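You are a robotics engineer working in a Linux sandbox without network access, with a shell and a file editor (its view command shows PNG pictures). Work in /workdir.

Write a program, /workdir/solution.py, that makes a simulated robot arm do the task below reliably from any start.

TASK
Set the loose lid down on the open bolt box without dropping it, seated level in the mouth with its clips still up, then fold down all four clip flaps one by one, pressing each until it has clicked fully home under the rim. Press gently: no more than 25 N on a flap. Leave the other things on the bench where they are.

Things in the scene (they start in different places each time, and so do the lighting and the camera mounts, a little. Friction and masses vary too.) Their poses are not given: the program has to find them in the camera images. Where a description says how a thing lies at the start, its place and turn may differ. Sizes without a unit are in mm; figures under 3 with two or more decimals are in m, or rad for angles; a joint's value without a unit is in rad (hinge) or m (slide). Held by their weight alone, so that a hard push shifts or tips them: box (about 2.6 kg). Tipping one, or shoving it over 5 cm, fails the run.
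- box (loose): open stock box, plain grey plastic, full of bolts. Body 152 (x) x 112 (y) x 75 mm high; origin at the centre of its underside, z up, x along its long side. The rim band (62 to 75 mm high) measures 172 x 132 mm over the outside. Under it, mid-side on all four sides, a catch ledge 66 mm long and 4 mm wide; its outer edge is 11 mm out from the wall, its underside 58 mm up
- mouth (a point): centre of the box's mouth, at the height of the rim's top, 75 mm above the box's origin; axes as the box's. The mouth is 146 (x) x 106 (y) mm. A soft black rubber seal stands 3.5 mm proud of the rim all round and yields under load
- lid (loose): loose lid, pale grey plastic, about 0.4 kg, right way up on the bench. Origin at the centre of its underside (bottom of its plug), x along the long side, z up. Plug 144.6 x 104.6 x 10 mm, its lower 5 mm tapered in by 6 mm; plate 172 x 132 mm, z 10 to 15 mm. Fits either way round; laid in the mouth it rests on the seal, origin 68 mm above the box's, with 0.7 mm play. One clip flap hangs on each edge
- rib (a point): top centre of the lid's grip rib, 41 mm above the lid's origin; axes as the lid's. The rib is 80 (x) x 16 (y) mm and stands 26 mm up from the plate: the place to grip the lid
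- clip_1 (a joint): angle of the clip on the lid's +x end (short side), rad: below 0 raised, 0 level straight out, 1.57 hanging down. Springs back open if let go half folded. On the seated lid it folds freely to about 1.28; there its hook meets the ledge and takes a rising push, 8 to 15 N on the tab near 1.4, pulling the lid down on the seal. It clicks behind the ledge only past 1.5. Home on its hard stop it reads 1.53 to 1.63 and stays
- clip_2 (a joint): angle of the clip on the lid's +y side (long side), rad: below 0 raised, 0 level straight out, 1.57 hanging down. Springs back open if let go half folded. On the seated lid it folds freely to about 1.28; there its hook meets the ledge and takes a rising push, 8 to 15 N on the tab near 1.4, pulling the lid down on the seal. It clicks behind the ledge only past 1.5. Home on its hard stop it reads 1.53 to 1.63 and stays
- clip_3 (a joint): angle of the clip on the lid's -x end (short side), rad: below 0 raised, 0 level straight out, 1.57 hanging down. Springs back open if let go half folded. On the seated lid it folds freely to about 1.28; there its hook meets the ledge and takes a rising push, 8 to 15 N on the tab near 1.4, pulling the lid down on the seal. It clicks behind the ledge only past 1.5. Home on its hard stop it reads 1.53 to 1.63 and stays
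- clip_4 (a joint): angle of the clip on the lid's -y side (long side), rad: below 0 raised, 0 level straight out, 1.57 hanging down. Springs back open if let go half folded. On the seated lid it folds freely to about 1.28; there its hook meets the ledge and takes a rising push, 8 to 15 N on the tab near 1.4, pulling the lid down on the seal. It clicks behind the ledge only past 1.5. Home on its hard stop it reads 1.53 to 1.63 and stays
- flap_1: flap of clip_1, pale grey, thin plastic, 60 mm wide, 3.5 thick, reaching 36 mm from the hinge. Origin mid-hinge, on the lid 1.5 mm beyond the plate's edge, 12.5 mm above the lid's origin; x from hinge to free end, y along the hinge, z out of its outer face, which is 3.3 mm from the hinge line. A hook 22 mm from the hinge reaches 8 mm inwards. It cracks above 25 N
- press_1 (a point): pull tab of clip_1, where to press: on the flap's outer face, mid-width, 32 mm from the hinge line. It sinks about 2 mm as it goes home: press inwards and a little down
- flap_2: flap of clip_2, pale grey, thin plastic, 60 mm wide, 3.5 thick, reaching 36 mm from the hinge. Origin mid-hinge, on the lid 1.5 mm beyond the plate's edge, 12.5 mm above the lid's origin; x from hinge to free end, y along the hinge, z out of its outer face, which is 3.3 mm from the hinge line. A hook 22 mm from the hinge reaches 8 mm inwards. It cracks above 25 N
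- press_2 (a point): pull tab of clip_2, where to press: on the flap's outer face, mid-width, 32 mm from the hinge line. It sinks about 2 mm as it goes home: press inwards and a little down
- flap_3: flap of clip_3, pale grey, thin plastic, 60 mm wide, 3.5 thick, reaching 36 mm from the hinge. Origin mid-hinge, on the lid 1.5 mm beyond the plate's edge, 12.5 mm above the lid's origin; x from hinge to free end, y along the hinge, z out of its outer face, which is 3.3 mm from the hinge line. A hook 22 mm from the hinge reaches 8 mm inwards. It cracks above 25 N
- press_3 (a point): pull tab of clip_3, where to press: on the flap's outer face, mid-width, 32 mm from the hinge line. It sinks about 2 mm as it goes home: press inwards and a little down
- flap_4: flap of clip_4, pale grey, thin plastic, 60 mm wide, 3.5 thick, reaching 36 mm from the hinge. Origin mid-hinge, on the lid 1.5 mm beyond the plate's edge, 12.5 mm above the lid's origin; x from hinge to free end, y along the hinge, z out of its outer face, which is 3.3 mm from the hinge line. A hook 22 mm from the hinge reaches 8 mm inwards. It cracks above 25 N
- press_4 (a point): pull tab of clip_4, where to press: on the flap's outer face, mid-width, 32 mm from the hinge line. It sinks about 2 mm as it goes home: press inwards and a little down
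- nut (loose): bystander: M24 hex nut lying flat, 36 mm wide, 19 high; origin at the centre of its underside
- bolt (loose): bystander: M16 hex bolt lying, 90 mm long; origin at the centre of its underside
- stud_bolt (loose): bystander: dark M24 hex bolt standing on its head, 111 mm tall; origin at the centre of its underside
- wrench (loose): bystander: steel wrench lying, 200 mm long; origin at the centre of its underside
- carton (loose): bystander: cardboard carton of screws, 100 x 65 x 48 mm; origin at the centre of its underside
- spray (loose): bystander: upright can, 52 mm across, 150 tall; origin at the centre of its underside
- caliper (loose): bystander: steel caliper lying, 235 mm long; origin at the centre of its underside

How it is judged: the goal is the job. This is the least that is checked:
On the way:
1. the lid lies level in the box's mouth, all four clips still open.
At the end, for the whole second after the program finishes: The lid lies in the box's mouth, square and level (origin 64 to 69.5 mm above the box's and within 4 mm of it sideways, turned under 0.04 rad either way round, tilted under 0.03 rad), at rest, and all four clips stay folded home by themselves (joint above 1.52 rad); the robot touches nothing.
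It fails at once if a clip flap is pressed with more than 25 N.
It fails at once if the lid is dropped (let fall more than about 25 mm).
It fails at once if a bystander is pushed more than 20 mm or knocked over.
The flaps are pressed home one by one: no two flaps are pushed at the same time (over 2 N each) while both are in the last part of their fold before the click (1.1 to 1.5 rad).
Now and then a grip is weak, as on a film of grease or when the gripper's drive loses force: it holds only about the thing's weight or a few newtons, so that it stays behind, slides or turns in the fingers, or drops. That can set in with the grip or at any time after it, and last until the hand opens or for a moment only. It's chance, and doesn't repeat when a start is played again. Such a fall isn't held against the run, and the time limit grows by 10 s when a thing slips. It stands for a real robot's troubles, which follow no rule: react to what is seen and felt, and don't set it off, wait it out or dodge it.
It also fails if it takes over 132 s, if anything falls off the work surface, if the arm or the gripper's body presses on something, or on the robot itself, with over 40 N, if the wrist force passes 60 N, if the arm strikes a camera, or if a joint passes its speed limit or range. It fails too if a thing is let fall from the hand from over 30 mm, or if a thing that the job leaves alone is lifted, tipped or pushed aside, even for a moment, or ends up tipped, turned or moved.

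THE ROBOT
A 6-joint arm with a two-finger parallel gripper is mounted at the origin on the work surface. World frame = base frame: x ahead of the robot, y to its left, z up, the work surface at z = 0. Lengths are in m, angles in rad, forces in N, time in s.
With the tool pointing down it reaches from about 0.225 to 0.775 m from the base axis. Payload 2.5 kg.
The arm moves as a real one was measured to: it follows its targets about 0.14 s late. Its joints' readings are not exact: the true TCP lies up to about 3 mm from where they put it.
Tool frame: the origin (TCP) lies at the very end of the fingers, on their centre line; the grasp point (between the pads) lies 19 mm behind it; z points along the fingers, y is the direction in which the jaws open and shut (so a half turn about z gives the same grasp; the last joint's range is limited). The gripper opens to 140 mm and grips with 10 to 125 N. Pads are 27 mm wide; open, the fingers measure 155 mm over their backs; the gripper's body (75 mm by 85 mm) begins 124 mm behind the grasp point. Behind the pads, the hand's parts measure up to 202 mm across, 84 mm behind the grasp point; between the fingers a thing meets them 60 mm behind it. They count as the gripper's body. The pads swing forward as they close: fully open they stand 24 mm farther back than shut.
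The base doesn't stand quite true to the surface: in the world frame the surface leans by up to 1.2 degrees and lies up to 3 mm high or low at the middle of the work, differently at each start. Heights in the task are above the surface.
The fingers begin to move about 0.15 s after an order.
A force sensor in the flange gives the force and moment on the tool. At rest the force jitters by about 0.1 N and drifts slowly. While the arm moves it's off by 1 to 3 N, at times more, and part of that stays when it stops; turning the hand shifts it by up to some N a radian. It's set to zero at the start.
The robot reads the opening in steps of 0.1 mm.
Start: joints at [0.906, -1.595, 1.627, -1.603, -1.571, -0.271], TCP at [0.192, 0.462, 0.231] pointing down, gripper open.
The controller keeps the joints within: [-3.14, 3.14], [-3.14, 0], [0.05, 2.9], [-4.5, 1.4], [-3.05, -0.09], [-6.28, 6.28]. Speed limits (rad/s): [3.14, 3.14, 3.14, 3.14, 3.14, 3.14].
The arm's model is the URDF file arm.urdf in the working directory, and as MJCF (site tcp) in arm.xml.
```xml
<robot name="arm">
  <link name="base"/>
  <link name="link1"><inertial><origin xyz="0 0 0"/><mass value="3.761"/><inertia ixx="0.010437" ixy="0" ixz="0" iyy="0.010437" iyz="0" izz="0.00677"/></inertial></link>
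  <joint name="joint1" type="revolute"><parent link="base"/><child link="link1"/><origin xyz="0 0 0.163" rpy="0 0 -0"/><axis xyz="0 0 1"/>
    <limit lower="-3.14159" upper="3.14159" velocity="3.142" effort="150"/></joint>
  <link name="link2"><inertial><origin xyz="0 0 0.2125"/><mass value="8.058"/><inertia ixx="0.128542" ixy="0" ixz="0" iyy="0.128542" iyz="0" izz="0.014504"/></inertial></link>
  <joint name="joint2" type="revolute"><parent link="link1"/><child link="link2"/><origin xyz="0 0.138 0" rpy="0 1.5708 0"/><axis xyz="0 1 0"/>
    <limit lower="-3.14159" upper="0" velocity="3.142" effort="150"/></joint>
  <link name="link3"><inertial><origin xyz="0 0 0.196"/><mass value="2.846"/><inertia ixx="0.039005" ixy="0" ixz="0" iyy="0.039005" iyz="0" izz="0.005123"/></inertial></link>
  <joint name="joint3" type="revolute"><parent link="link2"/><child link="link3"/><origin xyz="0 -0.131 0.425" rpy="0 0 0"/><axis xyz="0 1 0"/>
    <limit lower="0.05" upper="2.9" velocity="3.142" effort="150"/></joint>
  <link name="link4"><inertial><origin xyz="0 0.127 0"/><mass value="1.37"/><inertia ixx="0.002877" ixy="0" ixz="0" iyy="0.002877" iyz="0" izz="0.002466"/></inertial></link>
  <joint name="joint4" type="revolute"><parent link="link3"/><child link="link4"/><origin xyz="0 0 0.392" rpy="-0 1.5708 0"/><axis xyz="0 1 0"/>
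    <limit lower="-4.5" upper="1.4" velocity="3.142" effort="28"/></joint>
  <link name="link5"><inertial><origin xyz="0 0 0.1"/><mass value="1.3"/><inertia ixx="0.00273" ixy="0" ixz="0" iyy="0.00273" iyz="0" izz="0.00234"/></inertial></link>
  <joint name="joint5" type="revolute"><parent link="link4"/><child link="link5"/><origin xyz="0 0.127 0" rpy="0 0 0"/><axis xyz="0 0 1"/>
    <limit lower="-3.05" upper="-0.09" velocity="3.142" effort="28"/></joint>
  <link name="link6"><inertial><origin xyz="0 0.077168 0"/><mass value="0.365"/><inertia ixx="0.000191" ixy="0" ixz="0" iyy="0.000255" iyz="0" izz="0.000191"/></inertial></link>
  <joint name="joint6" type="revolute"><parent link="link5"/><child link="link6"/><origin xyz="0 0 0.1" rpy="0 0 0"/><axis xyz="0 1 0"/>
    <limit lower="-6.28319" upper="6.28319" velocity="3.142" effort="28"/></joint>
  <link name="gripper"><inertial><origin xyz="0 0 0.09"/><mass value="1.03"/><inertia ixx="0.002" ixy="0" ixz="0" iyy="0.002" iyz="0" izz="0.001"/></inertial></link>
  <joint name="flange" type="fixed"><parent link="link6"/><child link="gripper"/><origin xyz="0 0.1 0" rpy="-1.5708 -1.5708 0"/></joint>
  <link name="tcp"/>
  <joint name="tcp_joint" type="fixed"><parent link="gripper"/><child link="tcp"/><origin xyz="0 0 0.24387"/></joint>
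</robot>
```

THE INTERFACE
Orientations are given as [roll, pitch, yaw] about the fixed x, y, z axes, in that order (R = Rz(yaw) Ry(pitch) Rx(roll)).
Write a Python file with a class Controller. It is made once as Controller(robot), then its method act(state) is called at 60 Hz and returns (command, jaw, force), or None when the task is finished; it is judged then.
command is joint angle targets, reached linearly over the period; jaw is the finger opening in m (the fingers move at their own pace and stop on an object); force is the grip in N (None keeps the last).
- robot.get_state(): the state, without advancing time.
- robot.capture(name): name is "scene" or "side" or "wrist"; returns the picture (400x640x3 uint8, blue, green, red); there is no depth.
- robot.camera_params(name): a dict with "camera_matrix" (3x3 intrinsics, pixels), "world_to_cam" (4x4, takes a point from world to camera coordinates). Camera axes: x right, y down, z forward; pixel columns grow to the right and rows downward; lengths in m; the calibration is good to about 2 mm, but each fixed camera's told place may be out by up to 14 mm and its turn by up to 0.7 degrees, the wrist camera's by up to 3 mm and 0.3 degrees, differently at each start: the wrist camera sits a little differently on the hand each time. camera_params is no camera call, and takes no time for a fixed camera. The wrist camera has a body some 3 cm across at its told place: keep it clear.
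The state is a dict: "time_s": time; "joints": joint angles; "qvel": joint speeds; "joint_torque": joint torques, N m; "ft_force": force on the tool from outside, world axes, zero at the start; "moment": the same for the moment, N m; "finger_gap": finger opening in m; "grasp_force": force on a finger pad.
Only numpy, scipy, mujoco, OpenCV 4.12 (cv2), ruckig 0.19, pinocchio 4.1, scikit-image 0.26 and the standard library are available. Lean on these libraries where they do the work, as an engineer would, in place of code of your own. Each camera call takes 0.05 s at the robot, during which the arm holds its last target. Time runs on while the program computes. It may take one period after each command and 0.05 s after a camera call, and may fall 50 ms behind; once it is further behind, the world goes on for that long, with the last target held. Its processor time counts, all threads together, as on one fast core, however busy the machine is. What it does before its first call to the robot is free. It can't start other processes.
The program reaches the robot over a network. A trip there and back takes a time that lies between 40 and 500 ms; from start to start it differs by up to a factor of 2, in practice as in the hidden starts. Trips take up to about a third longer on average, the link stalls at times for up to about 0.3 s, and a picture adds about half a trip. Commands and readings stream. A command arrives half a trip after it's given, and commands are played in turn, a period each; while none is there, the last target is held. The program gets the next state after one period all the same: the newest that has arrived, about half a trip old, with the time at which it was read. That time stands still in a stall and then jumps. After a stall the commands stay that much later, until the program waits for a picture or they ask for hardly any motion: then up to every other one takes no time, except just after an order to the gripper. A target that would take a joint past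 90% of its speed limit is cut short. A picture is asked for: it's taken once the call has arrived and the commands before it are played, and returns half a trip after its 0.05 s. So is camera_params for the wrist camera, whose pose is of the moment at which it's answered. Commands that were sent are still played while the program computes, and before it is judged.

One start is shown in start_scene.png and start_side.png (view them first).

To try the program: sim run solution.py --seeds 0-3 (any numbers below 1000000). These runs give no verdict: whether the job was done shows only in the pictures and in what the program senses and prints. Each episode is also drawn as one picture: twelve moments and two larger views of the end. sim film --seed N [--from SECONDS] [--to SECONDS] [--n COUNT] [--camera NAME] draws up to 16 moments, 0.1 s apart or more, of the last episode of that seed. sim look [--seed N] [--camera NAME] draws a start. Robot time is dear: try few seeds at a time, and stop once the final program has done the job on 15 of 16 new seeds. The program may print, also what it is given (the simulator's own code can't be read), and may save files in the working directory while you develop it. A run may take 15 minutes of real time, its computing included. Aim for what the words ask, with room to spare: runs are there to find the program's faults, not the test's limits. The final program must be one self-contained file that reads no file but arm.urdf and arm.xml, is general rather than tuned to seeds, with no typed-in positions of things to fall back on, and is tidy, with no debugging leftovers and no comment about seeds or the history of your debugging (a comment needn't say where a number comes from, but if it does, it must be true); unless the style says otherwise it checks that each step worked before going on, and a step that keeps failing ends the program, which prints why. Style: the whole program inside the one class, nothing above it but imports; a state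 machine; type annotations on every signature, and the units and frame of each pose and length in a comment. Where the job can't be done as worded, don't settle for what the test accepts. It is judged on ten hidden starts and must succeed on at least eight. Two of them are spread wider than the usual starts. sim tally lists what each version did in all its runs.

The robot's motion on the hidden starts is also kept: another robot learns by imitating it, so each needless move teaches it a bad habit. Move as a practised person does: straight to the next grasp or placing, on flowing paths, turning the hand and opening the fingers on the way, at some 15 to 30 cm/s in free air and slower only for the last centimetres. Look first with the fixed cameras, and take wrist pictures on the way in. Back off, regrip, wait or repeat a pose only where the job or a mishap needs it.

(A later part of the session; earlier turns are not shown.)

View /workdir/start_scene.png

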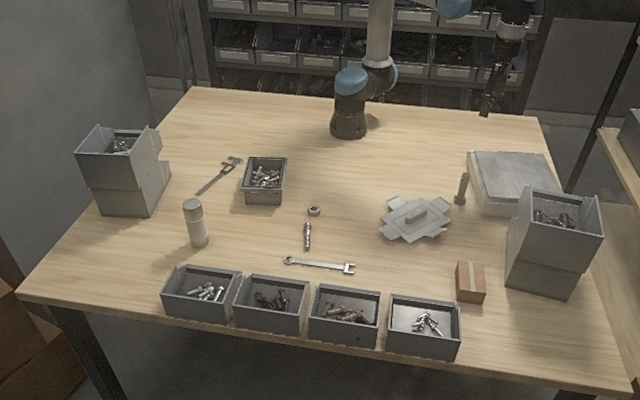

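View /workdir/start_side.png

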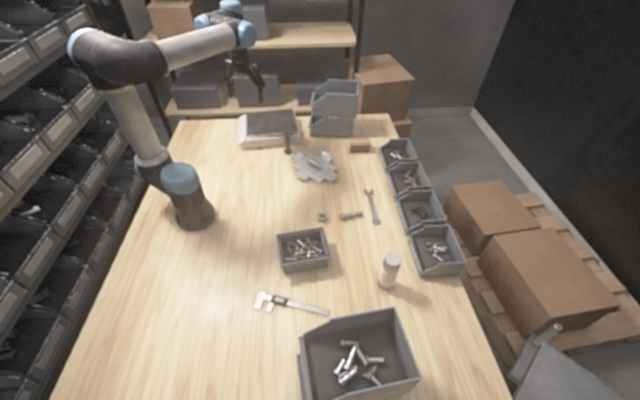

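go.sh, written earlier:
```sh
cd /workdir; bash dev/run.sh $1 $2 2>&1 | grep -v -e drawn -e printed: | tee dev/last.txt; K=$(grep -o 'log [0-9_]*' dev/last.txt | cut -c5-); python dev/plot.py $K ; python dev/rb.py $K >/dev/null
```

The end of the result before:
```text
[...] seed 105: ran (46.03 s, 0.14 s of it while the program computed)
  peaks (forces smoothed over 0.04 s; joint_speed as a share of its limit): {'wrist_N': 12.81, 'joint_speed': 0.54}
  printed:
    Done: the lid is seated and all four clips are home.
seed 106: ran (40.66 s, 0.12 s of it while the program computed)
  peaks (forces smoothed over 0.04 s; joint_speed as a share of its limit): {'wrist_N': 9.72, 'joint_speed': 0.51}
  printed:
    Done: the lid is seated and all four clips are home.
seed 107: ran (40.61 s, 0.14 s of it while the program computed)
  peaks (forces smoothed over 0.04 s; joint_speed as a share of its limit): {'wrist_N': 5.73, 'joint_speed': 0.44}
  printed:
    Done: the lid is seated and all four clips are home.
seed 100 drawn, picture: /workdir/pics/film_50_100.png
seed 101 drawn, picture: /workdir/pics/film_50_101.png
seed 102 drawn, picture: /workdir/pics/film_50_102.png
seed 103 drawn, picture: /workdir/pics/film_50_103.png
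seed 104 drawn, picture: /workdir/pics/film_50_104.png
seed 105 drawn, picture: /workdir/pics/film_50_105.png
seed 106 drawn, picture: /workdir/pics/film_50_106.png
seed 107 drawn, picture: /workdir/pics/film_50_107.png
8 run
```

```bash
cd /workdir; sim film --seed 103 --from 23.6 --to 25.6 --n 6 --camera side; cp pics/part_*_103.png pics/a.png; ls pics | grep 103
```

View /workdir/pics/film_50_103.png

View /workdir/pics/a.png

```text
picture: /workdir/pics/part_1_103.png
film_50_103.png
part_1_103.png
```

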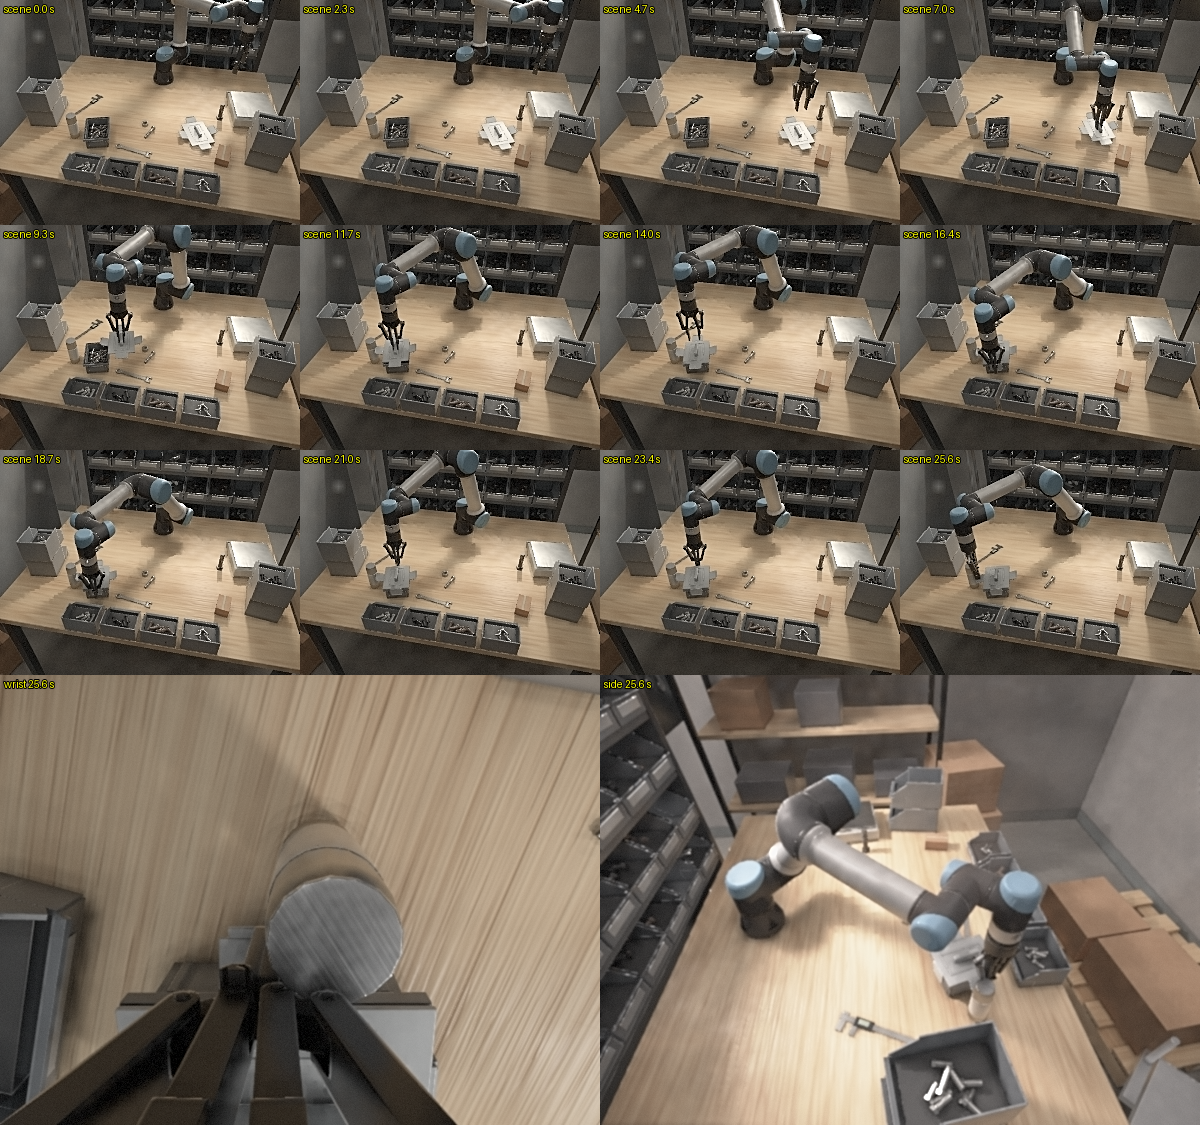

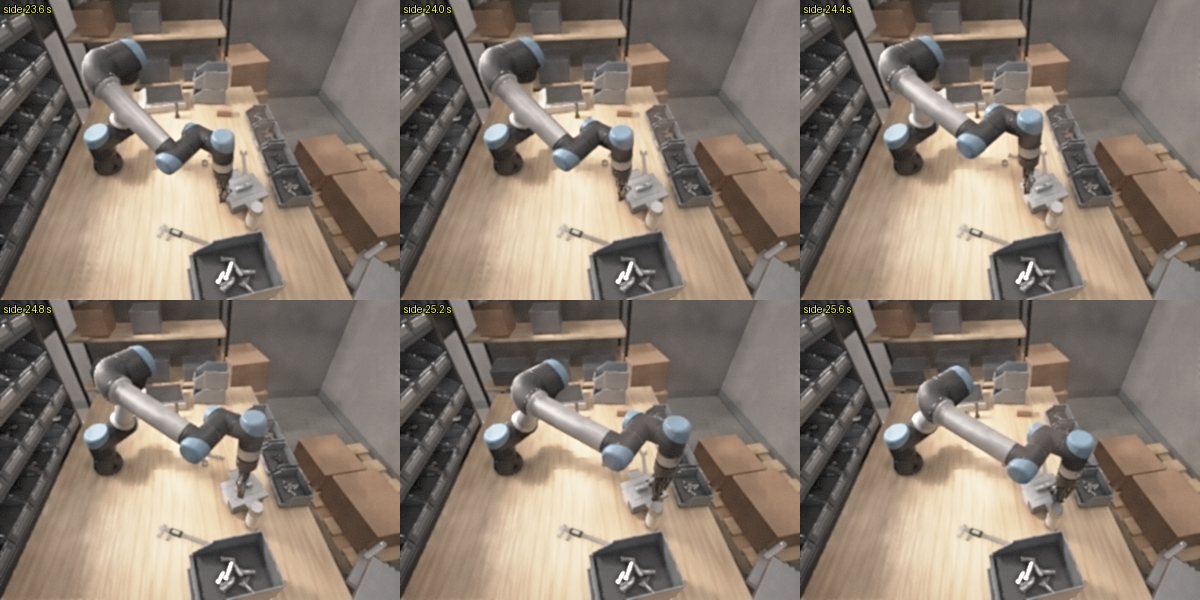

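```bash
cd /workdir && cat solution.py
```

```bash
cd /workdir && ls dev data pics | head -150; cat dev/go.sh dev/tail.py dev/cart.py dev/reach.py; sim tally
```

```text
from collections.abc import Generator, Iterator
from itertools import chain
from operator import itemgetter
from typing import Any

import cv2
import mujoco
import numpy as np
from numpy import ndarray as Array
from scipy.ndimage import convolve1d, gaussian_filter1d
from scipy.optimize import differential_evolution
from scipy.spatial.transform import Rotation


class Controller:
    """Seats the loose lid on the bolt box and presses its four clips home.

    A state machine: each state_* method is a generator that yields once per
    control period and returns the name of the next state.

    Units are m, rad, N and s; picture coordinates are pixels (px).
    A pose is a 4x4 matrix, in the world frame unless its comment says otherwise.
    The lid and box frames are the task's. The hand frame is the tool frame turned
    half round its x: origin at the TCP, z up the fingers, jaws along y.
    A target is the hand's [x, y, z, roll, pitch, yaw] in the world frame.
    A camera is a 3x4 projection from metres in a named frame to pixels.
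    An edge is [start, end, outward direction] in its object's frame.
    """

    State = Generator[None, None, str]

    PERIOD = 1 / 60  # s
    UP = np.array([0.0, 0.0, 1.0, 0.0, 0.0, 0.0])  # a target's step along world z

    # Lid, m, lid frame.
    PLATE = np.array([0.086, 0.066])  # half sizes; the box's rim band has the same
    PLATE_BOTTOM, PLATE_TOP = 0.010, 0.015
    HINGE_OUT, HINGE_Z = 0.0015, 0.0125  # beyond the plate's edge; above the origin
    FLAP_HALF_WIDTH = 0.030
    FLAP_FACE = 0.0033  # from the hinge line to the flap's outer face
    RIB_TOP = 0.041
    GRASP_Z = 0.021  # height of the TCP when holding the rib
    # Box, m, box frame.
    RIM_Z, SEAL_Z = 0.075, 0.0785  # their tops
    SEAL = np.array([0.076, 0.056])  # half sizes of the seal's inner edge
    SEAL_WIDTH = 0.005
    SEAT_Z = 0.068  # height of the seated lid's origin
    # Bystander that may stand close to a clip.
    CARTON = np.array([0.050, 0.0325])  # half sizes, m, carton frame
    # Hand, m, hand frame.
    PAD_HALF_WIDTH = 0.0127  # along x
    JAW_READY = 0.044  # opening round the rib
    # Forces, N.
    GRIP = 13.0  # light, so that the rib slides in the pads before anything is overloaded
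    SEAT_FORCE = 7.0  # the lid's weight and a little more
    STOP_RISE = 3.5  # rise of the push that tells a clip is on its hard stop
    PRESS_LIMIT = 19.0
    # Searched part of the bench: centre and half sizes, m, world x and y.
    BENCH = np.array([0.48, 0.0]), np.array([0.26, 0.46])
    EDGE_NOISE = 0.7  # px, on one edge point
    # Speeds, m/s and rad/s.
    FAST, NEAR, TURN = 0.27, 0.08, 1.6

    def __init__(self, robot: Any) -> None:
        cv2.setNumThreads(1)
        self.robot = robot
        self.model = mujoco.MjModel.from_xml_path("arm.xml")
        self.data = mujoco.MjData(self.model)
        self.state: dict[str, Any] = {}
        self.joints = np.zeros(6)  # commanded, rad
        self.target = np.zeros(6)  # commanded target
        self.step = np.zeros(6)  # its change in the last period
        self.backoff = np.zeros(6)  # change of target that frees the fingers from a clip
        self.jaw = 0.14  # commanded opening, m
        self.eye = np.zeros((3, 4))  # wrist camera, from the hand frame
        self.lens = np.zeros(3)  # wrist camera's place, m, hand frame
        self.lid = np.eye(4)  # pose
        self.box = np.eye(4)  # pose
        self.carton: Array | None = None  # its centre, m, world x and y
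        self.held = np.eye(4)  # pose of the gripped lid, hand frame
        self.open_clips = [0, 1, 2, 3]  # quarter turns from the lid's +x side
        self.forces: list[Array] = []  # latest readings, N, world axes
        self.unladen = 0.0  # vertical force read with the hand empty and level, N
        self.setbacks: dict[str, int] = {}
        self.machine = self.run()

    def act(self, state: dict[str, Any]) -> tuple[Array, float, float] | None:
        self.state = state
        self.forces = self.forces[-11:] + [np.asarray(state["ft_force"])]
        try:
            next(self.machine)
        except StopIteration:
            return None
        return self.joints.copy(), self.jaw, self.GRIP

    # ------------------------------------------------------------------ states

    def run(self) -> Iterator[None]:
        self.joints = np.array(self.state["joints"])
        self.target = self.aim(self.hand())
        name = "survey"
        while name != "end":
            name = yield from getattr(self, "state_" + name)()

    def retry(self, reason: str, name: str) -> str:
        """Go on with state `name`, or give up if this setback keeps coming."""
        self.setbacks[reason] = self.setbacks.get(reason, 0) + 1
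        if self.setbacks[reason] > 3:
            print("Giving up:", reason)
            return "end"
        print("Trying again:", reason)
        return name

    def state_survey(self) -> State:
        """Find lid, box and carton with the fixed cameras; calibrate the wrist camera."""
        yield
        views = [self.fixed_view(name) for name in ("scene", "side")]
        score, first = self.match(views[:1], "lid", *self.BENCH)
        other_score, second = self.match(views[1:], "lid", first[:2], np.array([0.06, 0.06]))
        if min(score, other_score) < 0.3:
            return self.retry("the fixed cameras do not find the lid", "survey")
        # The lid is a common landmark that takes out the cameras' disagreement.
        centre = (first[:2] + second[:2]) / 2  # m, world
        views = [(image, camera @ self.pose(*(spot[:2] - centre), 0))
                 for (image, camera), spot in zip(views, (first, second))]
        score, box = self.match(views, "box", *self.BENCH)
        if score < 0.3:
            return self.retry("the fixed cameras do not find the box", "survey")
        self.lid = self.pose(*centre, 0, yaw=first[2])
        self.box = self.pose(*box[:2], 0, yaw=box[2])
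        score, carton = self.match(views[:1], "carton", *self.BENCH)
        self.carton = carton[:2] if score > 0.15 else None
        if not self.calibrate():
            return self.retry("the wrist camera does not see the finger pads", "survey")
        return "approach"

    def state_approach(self) -> State:
        """Go above the lid and measure it with the wrist camera."""
        self.jaw = self.JAW_READY
        self.lid = self.facing(self.lid)
        over = self.aim(self.lid @ self.pose(-0.03, 0, 0.16))  # m, lid frame: all of the plate in view
        yield from self.move((over, self.FAST))
        image, hand = yield from self.look()
        lid, matched = self.find_lid(image, hand, self.lid, [0.04, 0.04, 0.006, 0.001, 0.001, 0.2])
        if matched < 3.5:
            return self.retry("the lid is not where the fixed cameras saw it", "search")
        # The fixed cameras err alike on lid and box, and both lean with the bench.
        self.box[:2, 3] += (lid - self.lid)[:2, 3]
        self.box[:3, :3] = Rotation.from_rotvec(np.cross([0, 0, 1], lid[:3, 2])).as_matrix() @ self.box[:3, :3]
        self.lid = lid
        return "grasp"

    def state_grasp(self) -> State:
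        """Take the lid by its rib."""
        self.lid = self.facing(self.lid)
        # Come down along the lid's own z (m, lid frame).
        above, grasp = (self.aim(self.lid @ self.pose(0, 0, self.GRASP_Z + rise)) for rise in (0.035, 0))
        yield from self.move((above, self.FAST), (grasp, self.NEAR))
        self.jaw = 0.0
        for _ in self.wait(2.0):
            yield
            if self.holding() and self.state["grasp_force"] > 0.5 * self.GRIP:
                self.held = self.pose(0, 0, -self.GRASP_Z)
                return "carry"
        return self.retry("no firm grip on the rib", "search")

    def state_carry(self) -> State:
        """Bring the lid to just short of the box, and measure both in one picture."""
        unseen = "the box is not where expected"
        misses = self.setbacks.get(unseen, 0)
        self.box = self.facing(self.box)
        # Look from the side the lid comes from; in doubt, from the middle of the bench.
        to_box = np.linalg.inv(self.box)
        inland = np.sign((to_box @ [*self.BENCH[0], 0, 1])[1])
        side = 1.0 if (to_box @ self.hand())[1, 3] + 0.08 * inland > 0 else -1.0
        # The camera sits off centre, and each miss widens its view (m, box frame).
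        aside = side * (0.129 + 0.017 * misses) + 0.011
        short = self.aim(self.box @ self.pose(0.015, aside, 0.16 + 0.03 * misses))
        legs = [(short, self.FAST)]
        if self.target[2] < 0.15:  # m, world
            # Rise clear of the box and the bystanders before turning, more so if tilted.
            rise = max(0.055, 0.135 + 0.1 * np.linalg.norm(self.target[3:5]) - self.target[2])  # m, world z
            legs = [(self.target + 0.01 * self.UP, self.NEAR), (self.target + rise * self.UP, self.FAST)] + legs
        if not (yield from self.convey(self.move(*legs))):
            return self.retry("the lid slipped from the fingers", "search")
        image, hand = yield from self.look()
        held = self.find_held(image)
        weight = self.unladen - self.state["ft_force"][2]  # N
        if not self.holding() or (held is None and weight < 2.0):
            return self.retry("the lid slipped from the fingers", "search")
        if held is None:
            return self.retry("the lid cannot be measured in the hand", "carry")
        self.held = held
        box = self.find_box(image, hand, -side, 1 + 0.5 * misses)
        if box is None:
            return self.retry(unseen, "carry")
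        self.box = box
        return "seat"

    def state_seat(self) -> State:
        """Lower the lid into the mouth until the seal bears it, and let go."""
        seated = self.box @ self.pose(0, 0, self.SEAT_Z)
        seat = self.aim(seated @ np.linalg.inv(self.held))
        # Below `hover`, fingers that had lost the lid would ram the top of its rib, so
        # the grip is confirmed there. Heights are in m above the seat, along world z.
        hover = seat + max(0.012, self.RIB_TOP + self.held[2, 3] - 0.001) * self.UP
        arrive = chain(self.move((seat + 0.05 * self.UP, self.FAST), (hover, 0.05)), self.settle())
        if not (yield from self.convey(arrive)):
            return self.retry("the lid slipped from the fingers", "search")
        zero = self.force()
        for _ in chain(self.move((seat + 0.003 * self.UP, 0.018)), self.creep(-self.UP, lead=0.0016, length=0.011)):
            yield
            if (self.force() - zero)[2] > self.SEAT_FORCE or not self.holding():
                break
        else:
            return self.retry("the lid does not come to rest on the box", "carry")
        yield from self.brake()
        self.lid = seated
        self.jaw = self.JAW_READY
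        yield from self.wait(0.2)
        return "check_seat"

    def state_check_seat(self) -> State:
        """Look down on the released lid: it must lie square and level in the mouth."""
        over = self.aim(self.facing(self.lid) @ self.pose(-0.015, 0, 0.09))  # m, lid frame
        yield from self.move((self.target + 0.03 * self.UP, 0.2), (over, self.FAST))
        image, hand = yield from self.look()
        lid, matched = self.find_lid(image, hand, self.lid, [0.012, 0.012, 0.006, 0.001, 0.001, 0.06])
        if matched < 3.5 or not self.is_seated(lid):
            return self.retry("the lid is not seated", "search")
        self.lid = lid
        return "fold"

    def state_fold(self) -> State:
        """Fold one clip with the edge of the shut fingers and press it onto its stop."""
        self.jaw = 0.0
        heading = self.pose(*self.target)[:3, 0]
        along = {clip: self.hinge(self.lid, clip)[:3, 0] @ heading for clip in self.open_clips}
        # Opposite clips share a hand yaw. The one ahead of the hand goes first, which
        # leaves the camera over the lid when the last one is done.
        _, clip = max((abs(value) + 0.1 * value, clip) for clip, value in along.items())
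        hinge = self.hinge(self.lid, clip)
        turn = np.linalg.inv(hinge) @ self.facing(hinge)

        def tip(out: float, up: float, lean: float = 0.06) -> Array:
            """Target with the fingertips' inner edge at (out, up), m, hinge frame, leaning out (rad)."""
            edge = hinge @ self.pose(out, 0, up, pitch=lean)
            return self.aim(self.within_reach(edge @ self.pose(self.PAD_HALF_WIDTH, 0, 0) @ turn))

        # The tab ends up level with the carton's top: next to that, press higher on the flap.
        below = (hinge @ [0.02, 0, 0, 1])[:2]  # under the fingers, m, world
        roomy = self.carton is not None and np.linalg.norm(below - self.carton) > 0.115
        low = -0.036 if roomy else -0.024  # m, hinge frame
        # Feel the way from here on (m, hinge frame); the opposite clip's stop is a good guide.
        near = 0.006 if (clip + 2) % 4 in self.open_clips else 0.0046
        # The fingers slide down the flap as they push, which also holds the box down.
        sweep = self.move(*self.rise_to(hinge[2, 3] + 0.045), (tip(0.016, 0.045, 0.0), self.FAST),
                          (tip(0.016, low + 0.017), 0.12), (tip(0.015, low + 0.010), 0.04), (tip(near, low), 0.018))
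        inwards = (tip(near - 0.001, low - 0.0001) - tip(near, low)) / 0.001
        out = yield from self.press(chain(sweep, self.creep(inwards, lead=0.0009, length=0.012)), hinge)
        yield from self.brake()
        self.backoff = 0.008 * np.r_[hinge[:3, 0], 0, 0, 0]  # m, world
        if out is None:
            return self.retry("a clip's hard stop was not felt", "check_clips")
        # Where the clip stopped tells how far lid and box have given way.
        self.lid[:3, 3] += hinge[:3, 0] * min(out - self.FLAP_FACE, 0.002)
        self.open_clips.remove(clip)
        return "fold" if self.open_clips else "check_clips"

    def state_check_clips(self) -> State:
        """Rise and look: a clip that is not home has sprung open again."""
        square = min((self.facing(self.lid @ self.pose(0, 0, 0, yaw=yaw)) for yaw in (0, np.pi / 2)),
                     key=self.turn_for)
        over = self.aim(self.within_reach(square @ self.pose(-0.063, 0, 0.19)))  # m from the lid, hand axes
        yield from self.move(*self.rise_to(self.lid[2, 3] + 0.05), (over, self.FAST))
        image, hand = yield from self.look()
        lid, matched = self.find_lid(image, hand, self.lid, [0.02, 0.02, 0.006, 0.001, 0.001, 0.12])
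        if matched < 3.5:
            return self.retry("the closed lid cannot be seen", "check_clips")
        self.lid = lid
        self.open_clips = [clip for clip in range(4)
                           if clip in self.open_clips or self.sticks_out(image, hand, clip)]
        if self.open_clips:
            return self.retry("a clip is not home", "fold")
        print("Done: the lid is seated and all four clips are home.")
        return "end"

    def state_search(self) -> State:
< truncated lines 289-556 >
...held, clip), flap) for clip in range(4)]
        return self.cover([np.array(corners) @ frame[:3].T for frame, corners in solids])

    # -------------------------------------------------------------- perception

    def outline(self, x: Array, y: Array, kind: str) -> Array:
        """Distance (m, negative inside) from points in an object's frame to its plan."""
        flap = self.FLAP_HALF_WIDTH
        halves = {"box": [self.PLATE - 0.004], "plate": [self.PLATE], "carton": [self.CARTON],
                  "lid": [self.PLATE, (self.PLATE[0] + 0.03, flap), (flap, self.PLATE[1] + 0.03)]}[kind]
        return np.min([np.maximum(abs(x) - a, abs(y) - b) for a, b in halves], axis=0)

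    def match(self, views: list[tuple[Array, Array]], kind: str, centre: Array, half: Array) -> tuple[float, Array]:
        """Score (0 to 1) and world [x, y, yaw] of the lid, box or carton on the bench.

        It is sought within `half` of `centre` (m, world x and y).
        The views are rectified to the height (m) at which the object's outline shows best.
        """
        cell, margin = 0.004, 0.144  # m: grid step, template half size
        corner = centre - half - margin  # m, world
        height, feature = {"lid": (self.PLATE_TOP, self.paleness), "box": (self.RIM_Z, self.darkness),
                           "carton": (0.012, self.brownness)}[kind]
        plane = np.array([[cell, 0, corner[0]], [0, cell, corner[1]], [0, 0, height], [0, 0, 1]])
        size = np.round(2 * (half + margin) / cell).astype(int) + 1
        plan = np.min([feature(cv2.warpPerspective(image, camera @ plane, size, borderMode=cv2.BORDER_REPLICATE,
                                                   flags=cv2.INTER_LINEAR | cv2.WARP_INVERSE_MAP))
                       for image, camera in views], axis=0).astype(np.float32)
        x, y = np.meshgrid(*[np.arange(-margin, margin + cell / 2, cell)] * 2)
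        best, spot = -1.0, np.zeros(3)
        for yaw in np.arange(0, np.pi, np.pi / 36):
            depth = self.outline(x * np.cos(yaw) + y * np.sin(yaw), y * np.cos(yaw) - x * np.sin(yaw), kind)
            inside, ring = (depth < 0) * (1 + 3 * (depth > -0.016)), (depth > 0) & (depth < 0.016)
            template = (inside / inside.sum() - ring / ring.sum()).astype(np.float32)
            _, score, _, place = cv2.minMaxLoc(cv2.matchTemplate(plan, template, cv2.TM_CCORR))
            if score > best:
                best, spot = score, np.r_[centre - half + cell * np.array(place), yaw]
        return best, spot

    def align(self, feature: Array, camera: Array, guess: Array, points: Array, weights: Array,
              bounds: list[float]) -> Array:
        """Pose near `guess` at which the weighted model points gather most of `feature`.

        Points are in m in the object's frame; `bounds` limit the shift (m) and turn
        (rad) along and about that frame's axes.
        """
        feature = feature.astype(np.float32)
        camera = camera @ guess
        points = np.c_[points, np.ones(len(points))].T.astype(np.float32)

        def cost(offsets: Array) -> Array:
            turns = Rotation.from_euler("xyz", offsets[3:].T).as_matrix()
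            cameras = camera[:, :3] @ np.concatenate([turns, offsets[:3].T[..., None]], axis=2)
            cameras[..., 3] += camera[:, 3]
            u, v, w = (cameras.astype(np.float32) @ points).transpose(1, 0, 2)
            return -cv2.remap(feature, u / w, v / w, cv2.INTER_LINEAR) @ weights

        result = differential_evolution(cost, [(-b, b) for b in bounds], strategy="randtobest1bin",
                                        popsize=25, maxiter=40, recombination=0.9, tol=0.01, seed=0,
                                        polish=False, vectorized=True, updating="deferred")
        return guess @ self.pose(*result.x)

    @staticmethod
    def sample(edges: Array) -> tuple[Array, Array]:
        """Points (m, the edges' frame) 3 mm apart on the edges, and each one's edge number."""
        counts = np.maximum(2, np.linalg.norm(edges[:, 1] - edges[:, 0], axis=1) // 0.003).astype(int)
        points = np.concatenate([np.linspace(edge[0], edge[1], n) for edge, n in zip(edges, counts)])
        return points, np.repeat(np.arange(len(edges)), counts)

    def fit(self, image: Array, cue: Array, hidden: Array, camera: Array, guess: Array, edges: Array,
            spread: list[float], reach: int | list[int]) -> tuple[Array, Array]:
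        """Refine a pose until the model edges lie on the picture's.

        `cue` is an image that rises outwards across the edges, `hidden` masks what is
        in the way, `spread` is the guess's uncertainty (m, rad, object frame) and
        `reach` the first search distance (px), for all edges or for each. Returns the pose,
        in the camera's frame of reference, and for each edge the share of it that was matched.
        """
        points, owner = self.sample(edges)
        start, end, outward = edges[owner].transpose(1, 0, 2)
        layers = np.dstack([image.astype(np.float32), cue.astype(np.float32)])
        stiffness = np.diag(np.square(self.EDGE_NOISE / np.array(spread)))
        offset = np.zeros(6)

        def pixels(shift: Array, where: Array = points) -> Array:
            return self.project(camera @ guess @ self.pose(*shift), where)

        reaches = np.broadcast_to(reach, len(edges))[owner, None]
        for span in (reaches.max(), max(4, reaches.max() // 2), 3):
            at = pixels(offset)
            along = pixels(offset, points + 1e-3 * (end - start)) - at
            along /= np.linalg.norm(along, axis=1, keepdims=True)
            normal = along[:, ::-1] * [1, -1]
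            normal *= np.sign(((pixels(offset, points + 1e-4 * outward) - at) * normal).sum(axis=1, keepdims=True))
            steps = np.arange(-span - 3, span + 3.1, 0.5)
            grid = at[:, None] + steps[:, None] * normal[:, None]
            profile = np.mean([cv2.remap(layers, (grid + k * along[:, None]).astype(np.float32), None,
                                         cv2.INTER_LINEAR, borderMode=cv2.BORDER_REPLICATE)
                               for k in range(-2, 3)], axis=0)
            slope = 2 * gaussian_filter1d(profile, 1.6, axis=1, order=1)
            # The cue picks the edge; the colour gradient places it to a fraction of a pixel.
            rise = np.where(abs(steps) <= np.minimum(span, reaches), slope[..., 3], -1)
            sharp = np.linalg.norm(slope[..., :3], axis=2)
            peak = np.where(abs(steps - steps[rise.argmax(axis=1), None]) <= 1, sharp, 0).argmax(axis=1)
            a, b, c = (sharp[np.arange(len(at)), peak + k] for k in (-1, 0, 1))
            across = steps[peak] + np.clip(0.25 * (c - a) / np.maximum(2 * b - a - c, 1e-6), -0.5, 0.5)
            found = at + across[:, None] * normal
            clear = cv2.remap(hidden, found[None].astype(np.float32), None, cv2.INTER_NEAREST, borderValue=1)[0] == 0
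            seen = clear & (rise.max(axis=1) > 0.02)
            for scale in np.geomspace(span, max(0.5, span / 6), 4):
                at = pixels(offset)
                miss = ((found - at) * normal).sum(axis=1)
                jacobian = np.column_stack([((pixels(offset + 1e-5 * axis) - at) * normal).sum(axis=1) / 1e-5
                                            for axis in np.eye(6)])
                weighted = jacobian.T * seen / (1 + (miss / scale) ** 2) ** 2
                offset = offset + np.linalg.solve(weighted @ jacobian + stiffness,
                                                  weighted @ miss - stiffness @ offset)
        matched = seen & (abs(miss) < 1)
        return guess @ self.pose(*offset), np.bincount(owner, matched) / np.bincount(owner)

    def calibrate(self) -> bool:
        """Correct the wrist camera's told mount by the fully open pads in its picture."""
        image, params = self.robot.capture("wrist"), self.robot.camera_params("wrist")
        mount = params["world_to_cam"] @ self.hand()  # hand frame to camera frame
        x, inner, outer, z = self.PAD_HALF_WIDTH, 0.070, 0.0772, 0.024  # pad's tip, m, hand frame
        pad = np.array([[(x - 0.002, inner, z), (0.002 - x, inner, z), (0, -1, 0)],
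                        [(-x, inner, z + 0.003), (-x, inner, z + 0.040), (-1, 0, 0)],
                        [(x, inner + 0.001, z), (x, outer - 0.001, z), (1, 0, 0)],
                        [(x - 0.0006, outer, z + 0.003), (x - 0.0006, outer, z + 0.035), (0, 1, 0)]])
        shift, matched = self.fit(image, self.brightness(image), np.zeros(image.shape[:2], np.uint8),
                                  params["camera_matrix"] @ mount[:3], np.eye(4),
                                  np.concatenate([pad, pad * [1, -1, 1]]), [0.003] * 3 + [0.004] * 3, 14)
        self.eye = params["camera_matrix"] @ (mount @ shift)[:3]
        self.lens = np.linalg.inv(mount @ shift)[:3, 3]
        return bool(matched.mean() > 0.6)

    def plate_edges(self, viewer: Array) -> Array:
        """The plate's outline beside each flap, two edges a clip, as seen from `viewer` (m, lid frame)."""
        edges = []
        for clip, out in enumerate(np.array([(1, 0, 0), (0, 1, 0), (-1, 0, 0), (0, -1, 0)])):
            half, length = self.PLATE[clip % 2], self.PLATE[1 - clip % 2]
            middle = half * out + [0, 0, self.PLATE_BOTTOM if viewer @ out > half else self.PLATE_TOP]
            for side in (np.cross(out, [0, 0, 1]), np.cross([0, 0, 1], out)):
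                edges.append((middle + (self.FLAP_HALF_WIDTH + 0.004) * side, middle + (length - 0.002) * side, out))
        return np.array(edges)

    def fit_lid(self, image: Array, lid: Array, spread: list[float], reach: int) -> tuple[Array, float]:
        """Refined lid pose (hand frame, see fit) in a wrist picture, and how many of its 8 edges fit."""
        viewer = (np.linalg.inv(lid) @ np.r_[self.lens, 1])[:3]
        lid, matched = self.fit(image, self.warmth(image) - 0.25 * self.brightness(image), self.finger_mask(),
                                self.eye, lid, self.plate_edges(viewer), spread, reach)
        return lid, float(matched.sum())

    def find_lid(self, image: Array, hand: Array, guess: Array, bounds: list[float]) -> tuple[Array, float]:
        """Pose of the free lid within `bounds` (see align) of `guess`, and how many of its 8 edges fit."""
        feature = np.where(self.finger_mask(), 0, self.paleness(image) - 0.5)
        # The plate must be pale and the corners between the flaps must not (m, lid frame).
        x, y = (axis.ravel() for axis in np.mgrid[-0.126:0.127:0.012, -0.102:0.103:0.012])
        inside, beyond = self.outline(x, y, "plate") < 0, self.outline(x, y, "lid")
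        ring = (beyond > 0) & (beyond < 0.024) & (abs(x) > self.FLAP_HALF_WIDTH) & (abs(y) > self.FLAP_HALF_WIDTH)
        used = inside | ring
        points = np.column_stack([x, y, np.full(len(x), self.PLATE_TOP)])[used]
        lid = self.align(cv2.GaussianBlur(feature, (0, 0), 4), self.eye, np.linalg.inv(hand) @ guess,
                         points, np.where(inside, 1.0, -1.0)[used], bounds)
        lid, count = self.fit_lid(image, lid, [0.02] * 3 + [0.012 + bounds[3], 0.012 + bounds[4], 0.2], 12)
        return hand @ lid, count

    def find_held(self, image: Array) -> Array | None:
        """Pose of the gripped lid in the hand frame, or None. It may have slid or swung between the pads."""
        firm = self.pose(0, 0, -self.GRASP_Z)
        lid, count = self.fit_lid(image, firm, [0.003, 0.001, 0.001, 0.004, 0.008, 0.008], 4)
        fits = [(lid, count + 0.3)]  # a firm grip is by far the likeliest
        fits += [self.fit_lid(image, self.pose(0, 0, -slide) @ firm, [0.005, 0.001, 0.003, 0.004, 0.03, 0.008], 6)
                 for slide in (0.006, 0.012, 0.018)]  # m, down the hand's z
        if max(count for _, count in fits) < 3.4:
            fits.append(self.find_lid(image, np.eye(4), firm, [0.03, 0.001, 0.02, 0.001, 0.4, 0.01]))
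        centred = [(lid, count) for lid, count in fits if abs(lid[1, 3]) < 0.002 and count > 2.6]
        return max(centred, key=itemgetter(1))[0] if centred else None

    def find_box(self, image: Array, hand: Array, far: float, widen: float) -> Array | None:
        """Pose of the box as seen beside the held lid, or None.

        `far` is the side in clear view (+1 or -1 along the box's y); `widen` scales the search.
        """
        camera = self.eye @ np.linalg.inv(hand)
        hidden = self.finger_mask() | self.held_mask()

        def sides(half: Array, far_z: float, near_z: float) -> Array:
            """Edges of a rectangle (m, box frame): the far side, the -x end and the +x end."""
            (a, b), (x, y) = half, half - 0.003
            return np.array([[(-x, far * b, far_z), (x, far * b, far_z), (0, far, 0)],
                             [(-a, far * y, far_z), (-a, -far * 0.02, far_z), (-1, 0, 0)],
                             [(a, far * y, near_z), (a, -far * 0.02, near_z), (1, 0, 0)]])

        # Roughly, by the rim's outline: wood just outside it and none just inside (m, box frame).
        warmth = self.warmth(image)
        wood = np.percentile(warmth[hidden == 0], 70)
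        feature = np.where(hidden, 0, np.clip(cv2.blur(warmth, (5, 5)) / wood, 0.3, 0.8) - 0.55)
        rim = sides(self.PLATE, self.RIM_Z, self.RIM_Z)
        points, owner = self.sample(rim)
        band = np.concatenate([points + k * rim[owner, 2] for k in (0.002, 0.007, -0.002, -0.007)])
        box = self.align(feature, camera, self.box, band, np.repeat([1.0, -1.0], len(band) // 2),
                         [0.025 * widen, 0.025 * widen, 0.01, 0.001, 0.001, 0.17 * widen])
        # Exactly, by the seal's inner edge, which no background can spoil. The camera sees
        # its foot on two sides and its top at the +x end. There it is often in shade and
        # has bolts beside it, so the search is short and the seal's outer edge helps out.
        inner = sides(self.SEAL, self.RIM_Z, self.SEAL_Z)
        outer = sides(self.SEAL + self.SEAL_WIDTH, self.RIM_Z, self.RIM_Z)[2:]
        outer[:, 2] *= -1  # it darkens inwards
        box, matched = self.fit(image, -self.brightness(image), hidden, camera, box, np.concatenate([inner, outer]),
                                [0.02, 0.02, 0.01, 0.012, 0.012, 0.2], [9, 9, 4, 4])
        return box if matched[0] > 0.35 and matched[1] > 0.1 and matched[2:].max() > 0.35 else None

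    def sticks_out(self, image: Array, hand: Array, clip: int) -> bool:
        """Whether a flap-wide pale patch stands out from the lid's edge at this clip."""
        camera = self.eye @ np.linalg.inv(hand) @ self.hinge(self.lid, clip)
        out, side = np.mgrid[0.014:0.023:0.002, -0.044:0.045:0.002]  # m, hinge frame
        pixels = self.project(camera, np.stack([out, side, 0.4 * out], axis=-1)).astype(np.float32)
        pale = cv2.remap(self.paleness(image), pixels, None, cv2.INTER_LINEAR)
        return bool(pale[abs(side) < 0.025].mean() - pale[abs(side) > 0.035].mean() > 0.4)
```

```text
data:
p0.pkl
p1.pkl
p10.pkl
p11.pkl
p12.pkl
p13.pkl
p14.pkl
p15.pkl
p2.pkl
p3.pkl
p4.pkl
p5.pkl
p6.pkl
p7.pkl
p8.pkl
p9.pkl
r_17838_486.pkl
r_17841_608.pkl
r_18238_475.pkl
r_18282_562.pkl
r_18283_567.pkl
r_18297_525.pkl
r_18469_473.pkl
r_18473_641.pkl
r_18475_562.pkl
r_18477_563.pkl
r_18750_628.pkl
r_18762_545.pkl
r_18764_565.pkl
r_18776_667.pkl
r_18807_430.pkl
r_18816_529.pkl
r_19147_564.pkl
r_19174_562.pkl
r_19201_662.pkl
r_19403_561.pkl
r_19405_651.pkl
r_19420_485.pkl
r_19424_661.pkl
x1_463.pkl
x1_620.pkl

dev:
a.py
b.py
base.py
c.py
cart.py
d.py
e.py
edit1.py
edit10.py
edit11.py
edit2.py
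edit3.py
edit4.py
edit5.py
edit6.py
edit7.py
edit8.py
edit9.py
f.py
f2.py
fault.py
faults.txt
g.py
go.sh
h.py
k.py
last.txt
lock
logged.py
m.py
plot.py
probe.py
prof.py
rb.py
reach.py
run.sh
s.py
score.py
stale.py
strip.py
t1.py
tail.py
tilt.py
v.py
x1.py
x1_tail.py
z.py
z2.py

pics:
a.png
film_18_0.png
film_18_1.png
film_20_0.png
film_20_1.png
film_24_2.png
film_24_3.png
film_24_4.png
film_24_5.png
film_28_3.png
film_28_4.png
film_28_6.png
film_28_7.png
film_34_10.png
film_34_11.png
film_34_12.png
film_34_7.png
film_34_8.png
film_34_9.png
film_38_10.png
film_38_13.png
film_38_14.png
film_38_7.png
film_42_10.png
film_42_14.png
film_42_15.png
film_42_16.png
film_50_100.png
film_50_101.png
film_50_102.png
film_50_103.png
film_50_104.png
film_50_105.png
film_50_106.png
film_50_107.png
look_1.png
look_2.png
look_3.png
look_4.png
o.png
o0.png
o1.png
part_0_10.png
part_1_103.png
w.png
z.png
cd /workdir; bash dev/run.sh $1 $2 2>&1 | grep -v -e drawn -e printed: | tee dev/last.txt; K=$(grep -o 'log [0-9_]*' dev/last.txt | cut -c5-); python dev/plot.py $K ; python dev/rb.py $K >/dev/null

import pickle, time, os
B=Controller
class Controller(B):
    def __init__(s,robot):
        np.set_printoptions(precision=4,suppress=True,linewidth=170)
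        s.log={'tr':[],'im':[],'ev':[]}; s.name=''
        for n in dir(B):
            if n.startswith('state_'): setattr(s,n,s.wrap(n))
        B.__init__(s,robot)
    def wrap(s,n):
        def g():
            s.name=n[6:]; s.log['ev'].append((s.name,len(s.log['tr']),s.lid.copy(),s.box.copy(),s.held.copy(),list(s.open_clips)))
            r=yield from getattr(B,n)(s)
            return r
        return g
    def vec(s,T): return None if T is None else np.r_[T[:3,3],Rotation.from_matrix(T[:3,:3]).as_euler('xyz')]
    def act(s,st):
        try: r=B.act(s,st)
        except Exception:
            s.dump(); raise
        s.log['tr'].append((st,s.target.copy(),s.jaw))
        if r is None: s.dump()
        return r
    def dump(s):
        s.log['eye']=s.eye;s.log['lens']=s.lens
        k=f"{int(time.time())%100000}_{int(abs(s.box[0,3])*1000)}"
        print('log',k,' '.join(f"{e[0]}@{s.log['tr'][min(e[1],len(s.log['tr'])-1)][0]['time_s']:.1f}" for e in s.log['ev']))
        pickle.dump(s.log,open(f'/workdir/data/r_{k}.pkl','wb'))
    def look(s):
        im,h=yield from B.look(s)
        s.log['im'].append((s.name,im,h,s.state,s.lid.copy(),s.box.copy(),s.held.copy()))
        return im,h
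    def fit(s,*a):
        T,m=B.fit(s,*a); s.m=m; return T,m
    def find_lid(s,*a):
        r,m=B.find_lid(s,*a); (s.name!='search' or m>6) and print(s.name,'lid',s.vec(r),'vs guess',s.vec(np.linalg.inv(a[2])@r),round(m,1)); return r,m
    def press(s,m,h):
        a=len(s.log['tr']); r=yield from B.press(s,m,h); s.log.setdefault('press',[]).append((a,len(s.log['tr']),h.copy(),r)); print('  stop',r and round(r*1e3,1),'low',round((s.target[2]-h[2,3])*1e3)); return r
    def find_held(s,*a):
        r=B.find_held(s,*a); print('held',s.vec(r),round(s.m.sum(),1)); return r
    def find_box(s,*a):
        r=B.find_box(s,*a); print('box',s.vec(r),'vs guess',None if r is None else s.vec(np.linalg.inv(s.box)@r),s.m.round(1)); return r
import sys,pickle,glob,time
exec(open('solution.py').read())
np.set_printoptions(precision=3,suppress=True,linewidth=170)
c=Controller(None);outs=[]
for k in range(16):
    d=pickle.load(open(f'data/p{k}.pkl','rb'))
    V=[(d[n][0],d[n][1]['camera_matrix']@d[n][1]['world_to_cam'][:3]) for n in ('scene','side')]
    sc,sp=zip(*(c.match([v],'lid') for v in V));m=np.mean(sp,0)[:2]
    V=[(i,P@c.pose(*(s[:2]-m),0)) for (i,P),s in zip(V,sp)];s,b=c.match(V,'box');s2,t=c.match(V[:1],'carton')
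    B=c.BENCH;c.BENCH=np.array([.48,-.1]),np.array([.26,.35]);s3=c.match(V[:1],'carton')[0];c.BENCH=B
    print(round(s2,2),round(s3,2),t,np.linalg.norm(t[:2]-b[:2]).round(3))
    o=cv2.resize(V[0][0],None,fx=3,fy=3,interpolation=cv2.INTER_CUBIC);px=c.project(V[0][1]@c.pose(*t[:2],.048,yaw=t[2]),np.array([[.05,.0325,0],[-.05,.0325,0],[-.05,-.0325,0],[.05,-.0325,0]]))*3+1
    cv2.polylines(o,[px.round().astype(int)],True,(255,0,0));u,v=px.mean(0).astype(int);outs.append(o[v-100:v+100,u-120:u+120])
cv2.imwrite('pics/w.png',np.vstack([np.hstack(outs[:8]),np.hstack(outs[8:])]))
exec(open('solution.py').read())
import itertools
np.set_printoptions(precision=2,suppress=True)
for (x,y),yaw,h0 in itertools.product([(.72,.28),(.74,-.1),(.36,.05),(.40,-.34)],(.35,-.8),(0,np.pi)):
    c=Controller(None);c.joints=np.array([0.906,-1.595,1.627,-1.603,-1.571,-0.271]);c.target=c.aim(c.kinematics(c.joints))
    c.lid=c.pose(x,y,.068,yaw=yaw);c.carton=np.zeros(2)
    for _ in c.move((np.r_[x,y,.158,0,0,yaw+h0],.27)):pass
    Q=[];E=[];
    def press(m,h):
        for i,_ in enumerate(m):
            yield
            p=(np.linalg.inv(h)@c.hand())[:3,3]
            if p[2]<-.03 and -.01<p[0]<.0165: return .0033
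    c.press=press
    while c.open_clips:
        g=c.state_fold();c.state={'joints':c.joints}
        for _ in g: c.state={'joints':c.joints};Q.append(c.joints);E.append(np.linalg.norm(c.hand()[:3,3]-c.target[:3]))
    Q=np.array(Q);print(x,y,yaw,round(h0),'v',abs(np.diff(Q,axis=0)).max()*60//.01/100,'elbow',Q[:,2].min().round(2),Q[:,2].max().round(2),'q6',abs(Q[:,5]).max().round(1),'err',round(max(E)*1e3,2))
version 1, dev/probe.py: 2 runs, on seeds 0-1; peak wrist force 0 N, highest fall 0 mm, largest shift of a thing to be left alone 0 mm
version 2, dev/probe.py: 14 runs, on seeds 2-15; peak wrist force 0 N, highest fall 0 mm, largest shift of a thing to be left alone 0 mm
version 3, dev/x1.py: 2 runs, on seeds 0-1; peak wrist force 6 N, highest fall 0 mm, largest shift of a thing to be left alone 0 mm
version 4, dev/logged.py: 2 runs, on seeds 0-1; peak wrist force 15 N, highest fall 0 mm, largest shift of a thing to be left alone 0 mm
version 5, dev/logged.py: 4 runs, on seeds 2-5; peak wrist force 28 N, highest fall 0 mm, largest shift of a thing to be left alone 0 mm
version 6, dev/logged.py: 4 runs, on seeds 3-4,6-7; peak wrist force 16 N, highest fall 0 mm, largest shift of a thing to be left alone 0 mm
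version 7, dev/logged.py: 6 runs, on seeds 7-12; peak wrist force 54 N, highest fall 0 mm, largest shift of a thing to be left alone 1 mm
version 8, dev/logged.py: 4 runs, on seeds 7,10,13-14; peak wrist force 60 N, highest fall 80 mm, largest shift of a thing to be left alone 2 mm
version 9, dev/logged.py: 4 runs, on seeds 10,14-16; peak wrist force 48 N, highest fall 33 mm, largest shift of a thing to be left alone 0 mm
version 10, solution.py as it stands: 8 runs, on seeds 100-107; peak wrist force 43 N, highest fall 0 mm, largest shift of a thing to be left alone 4 mm
```

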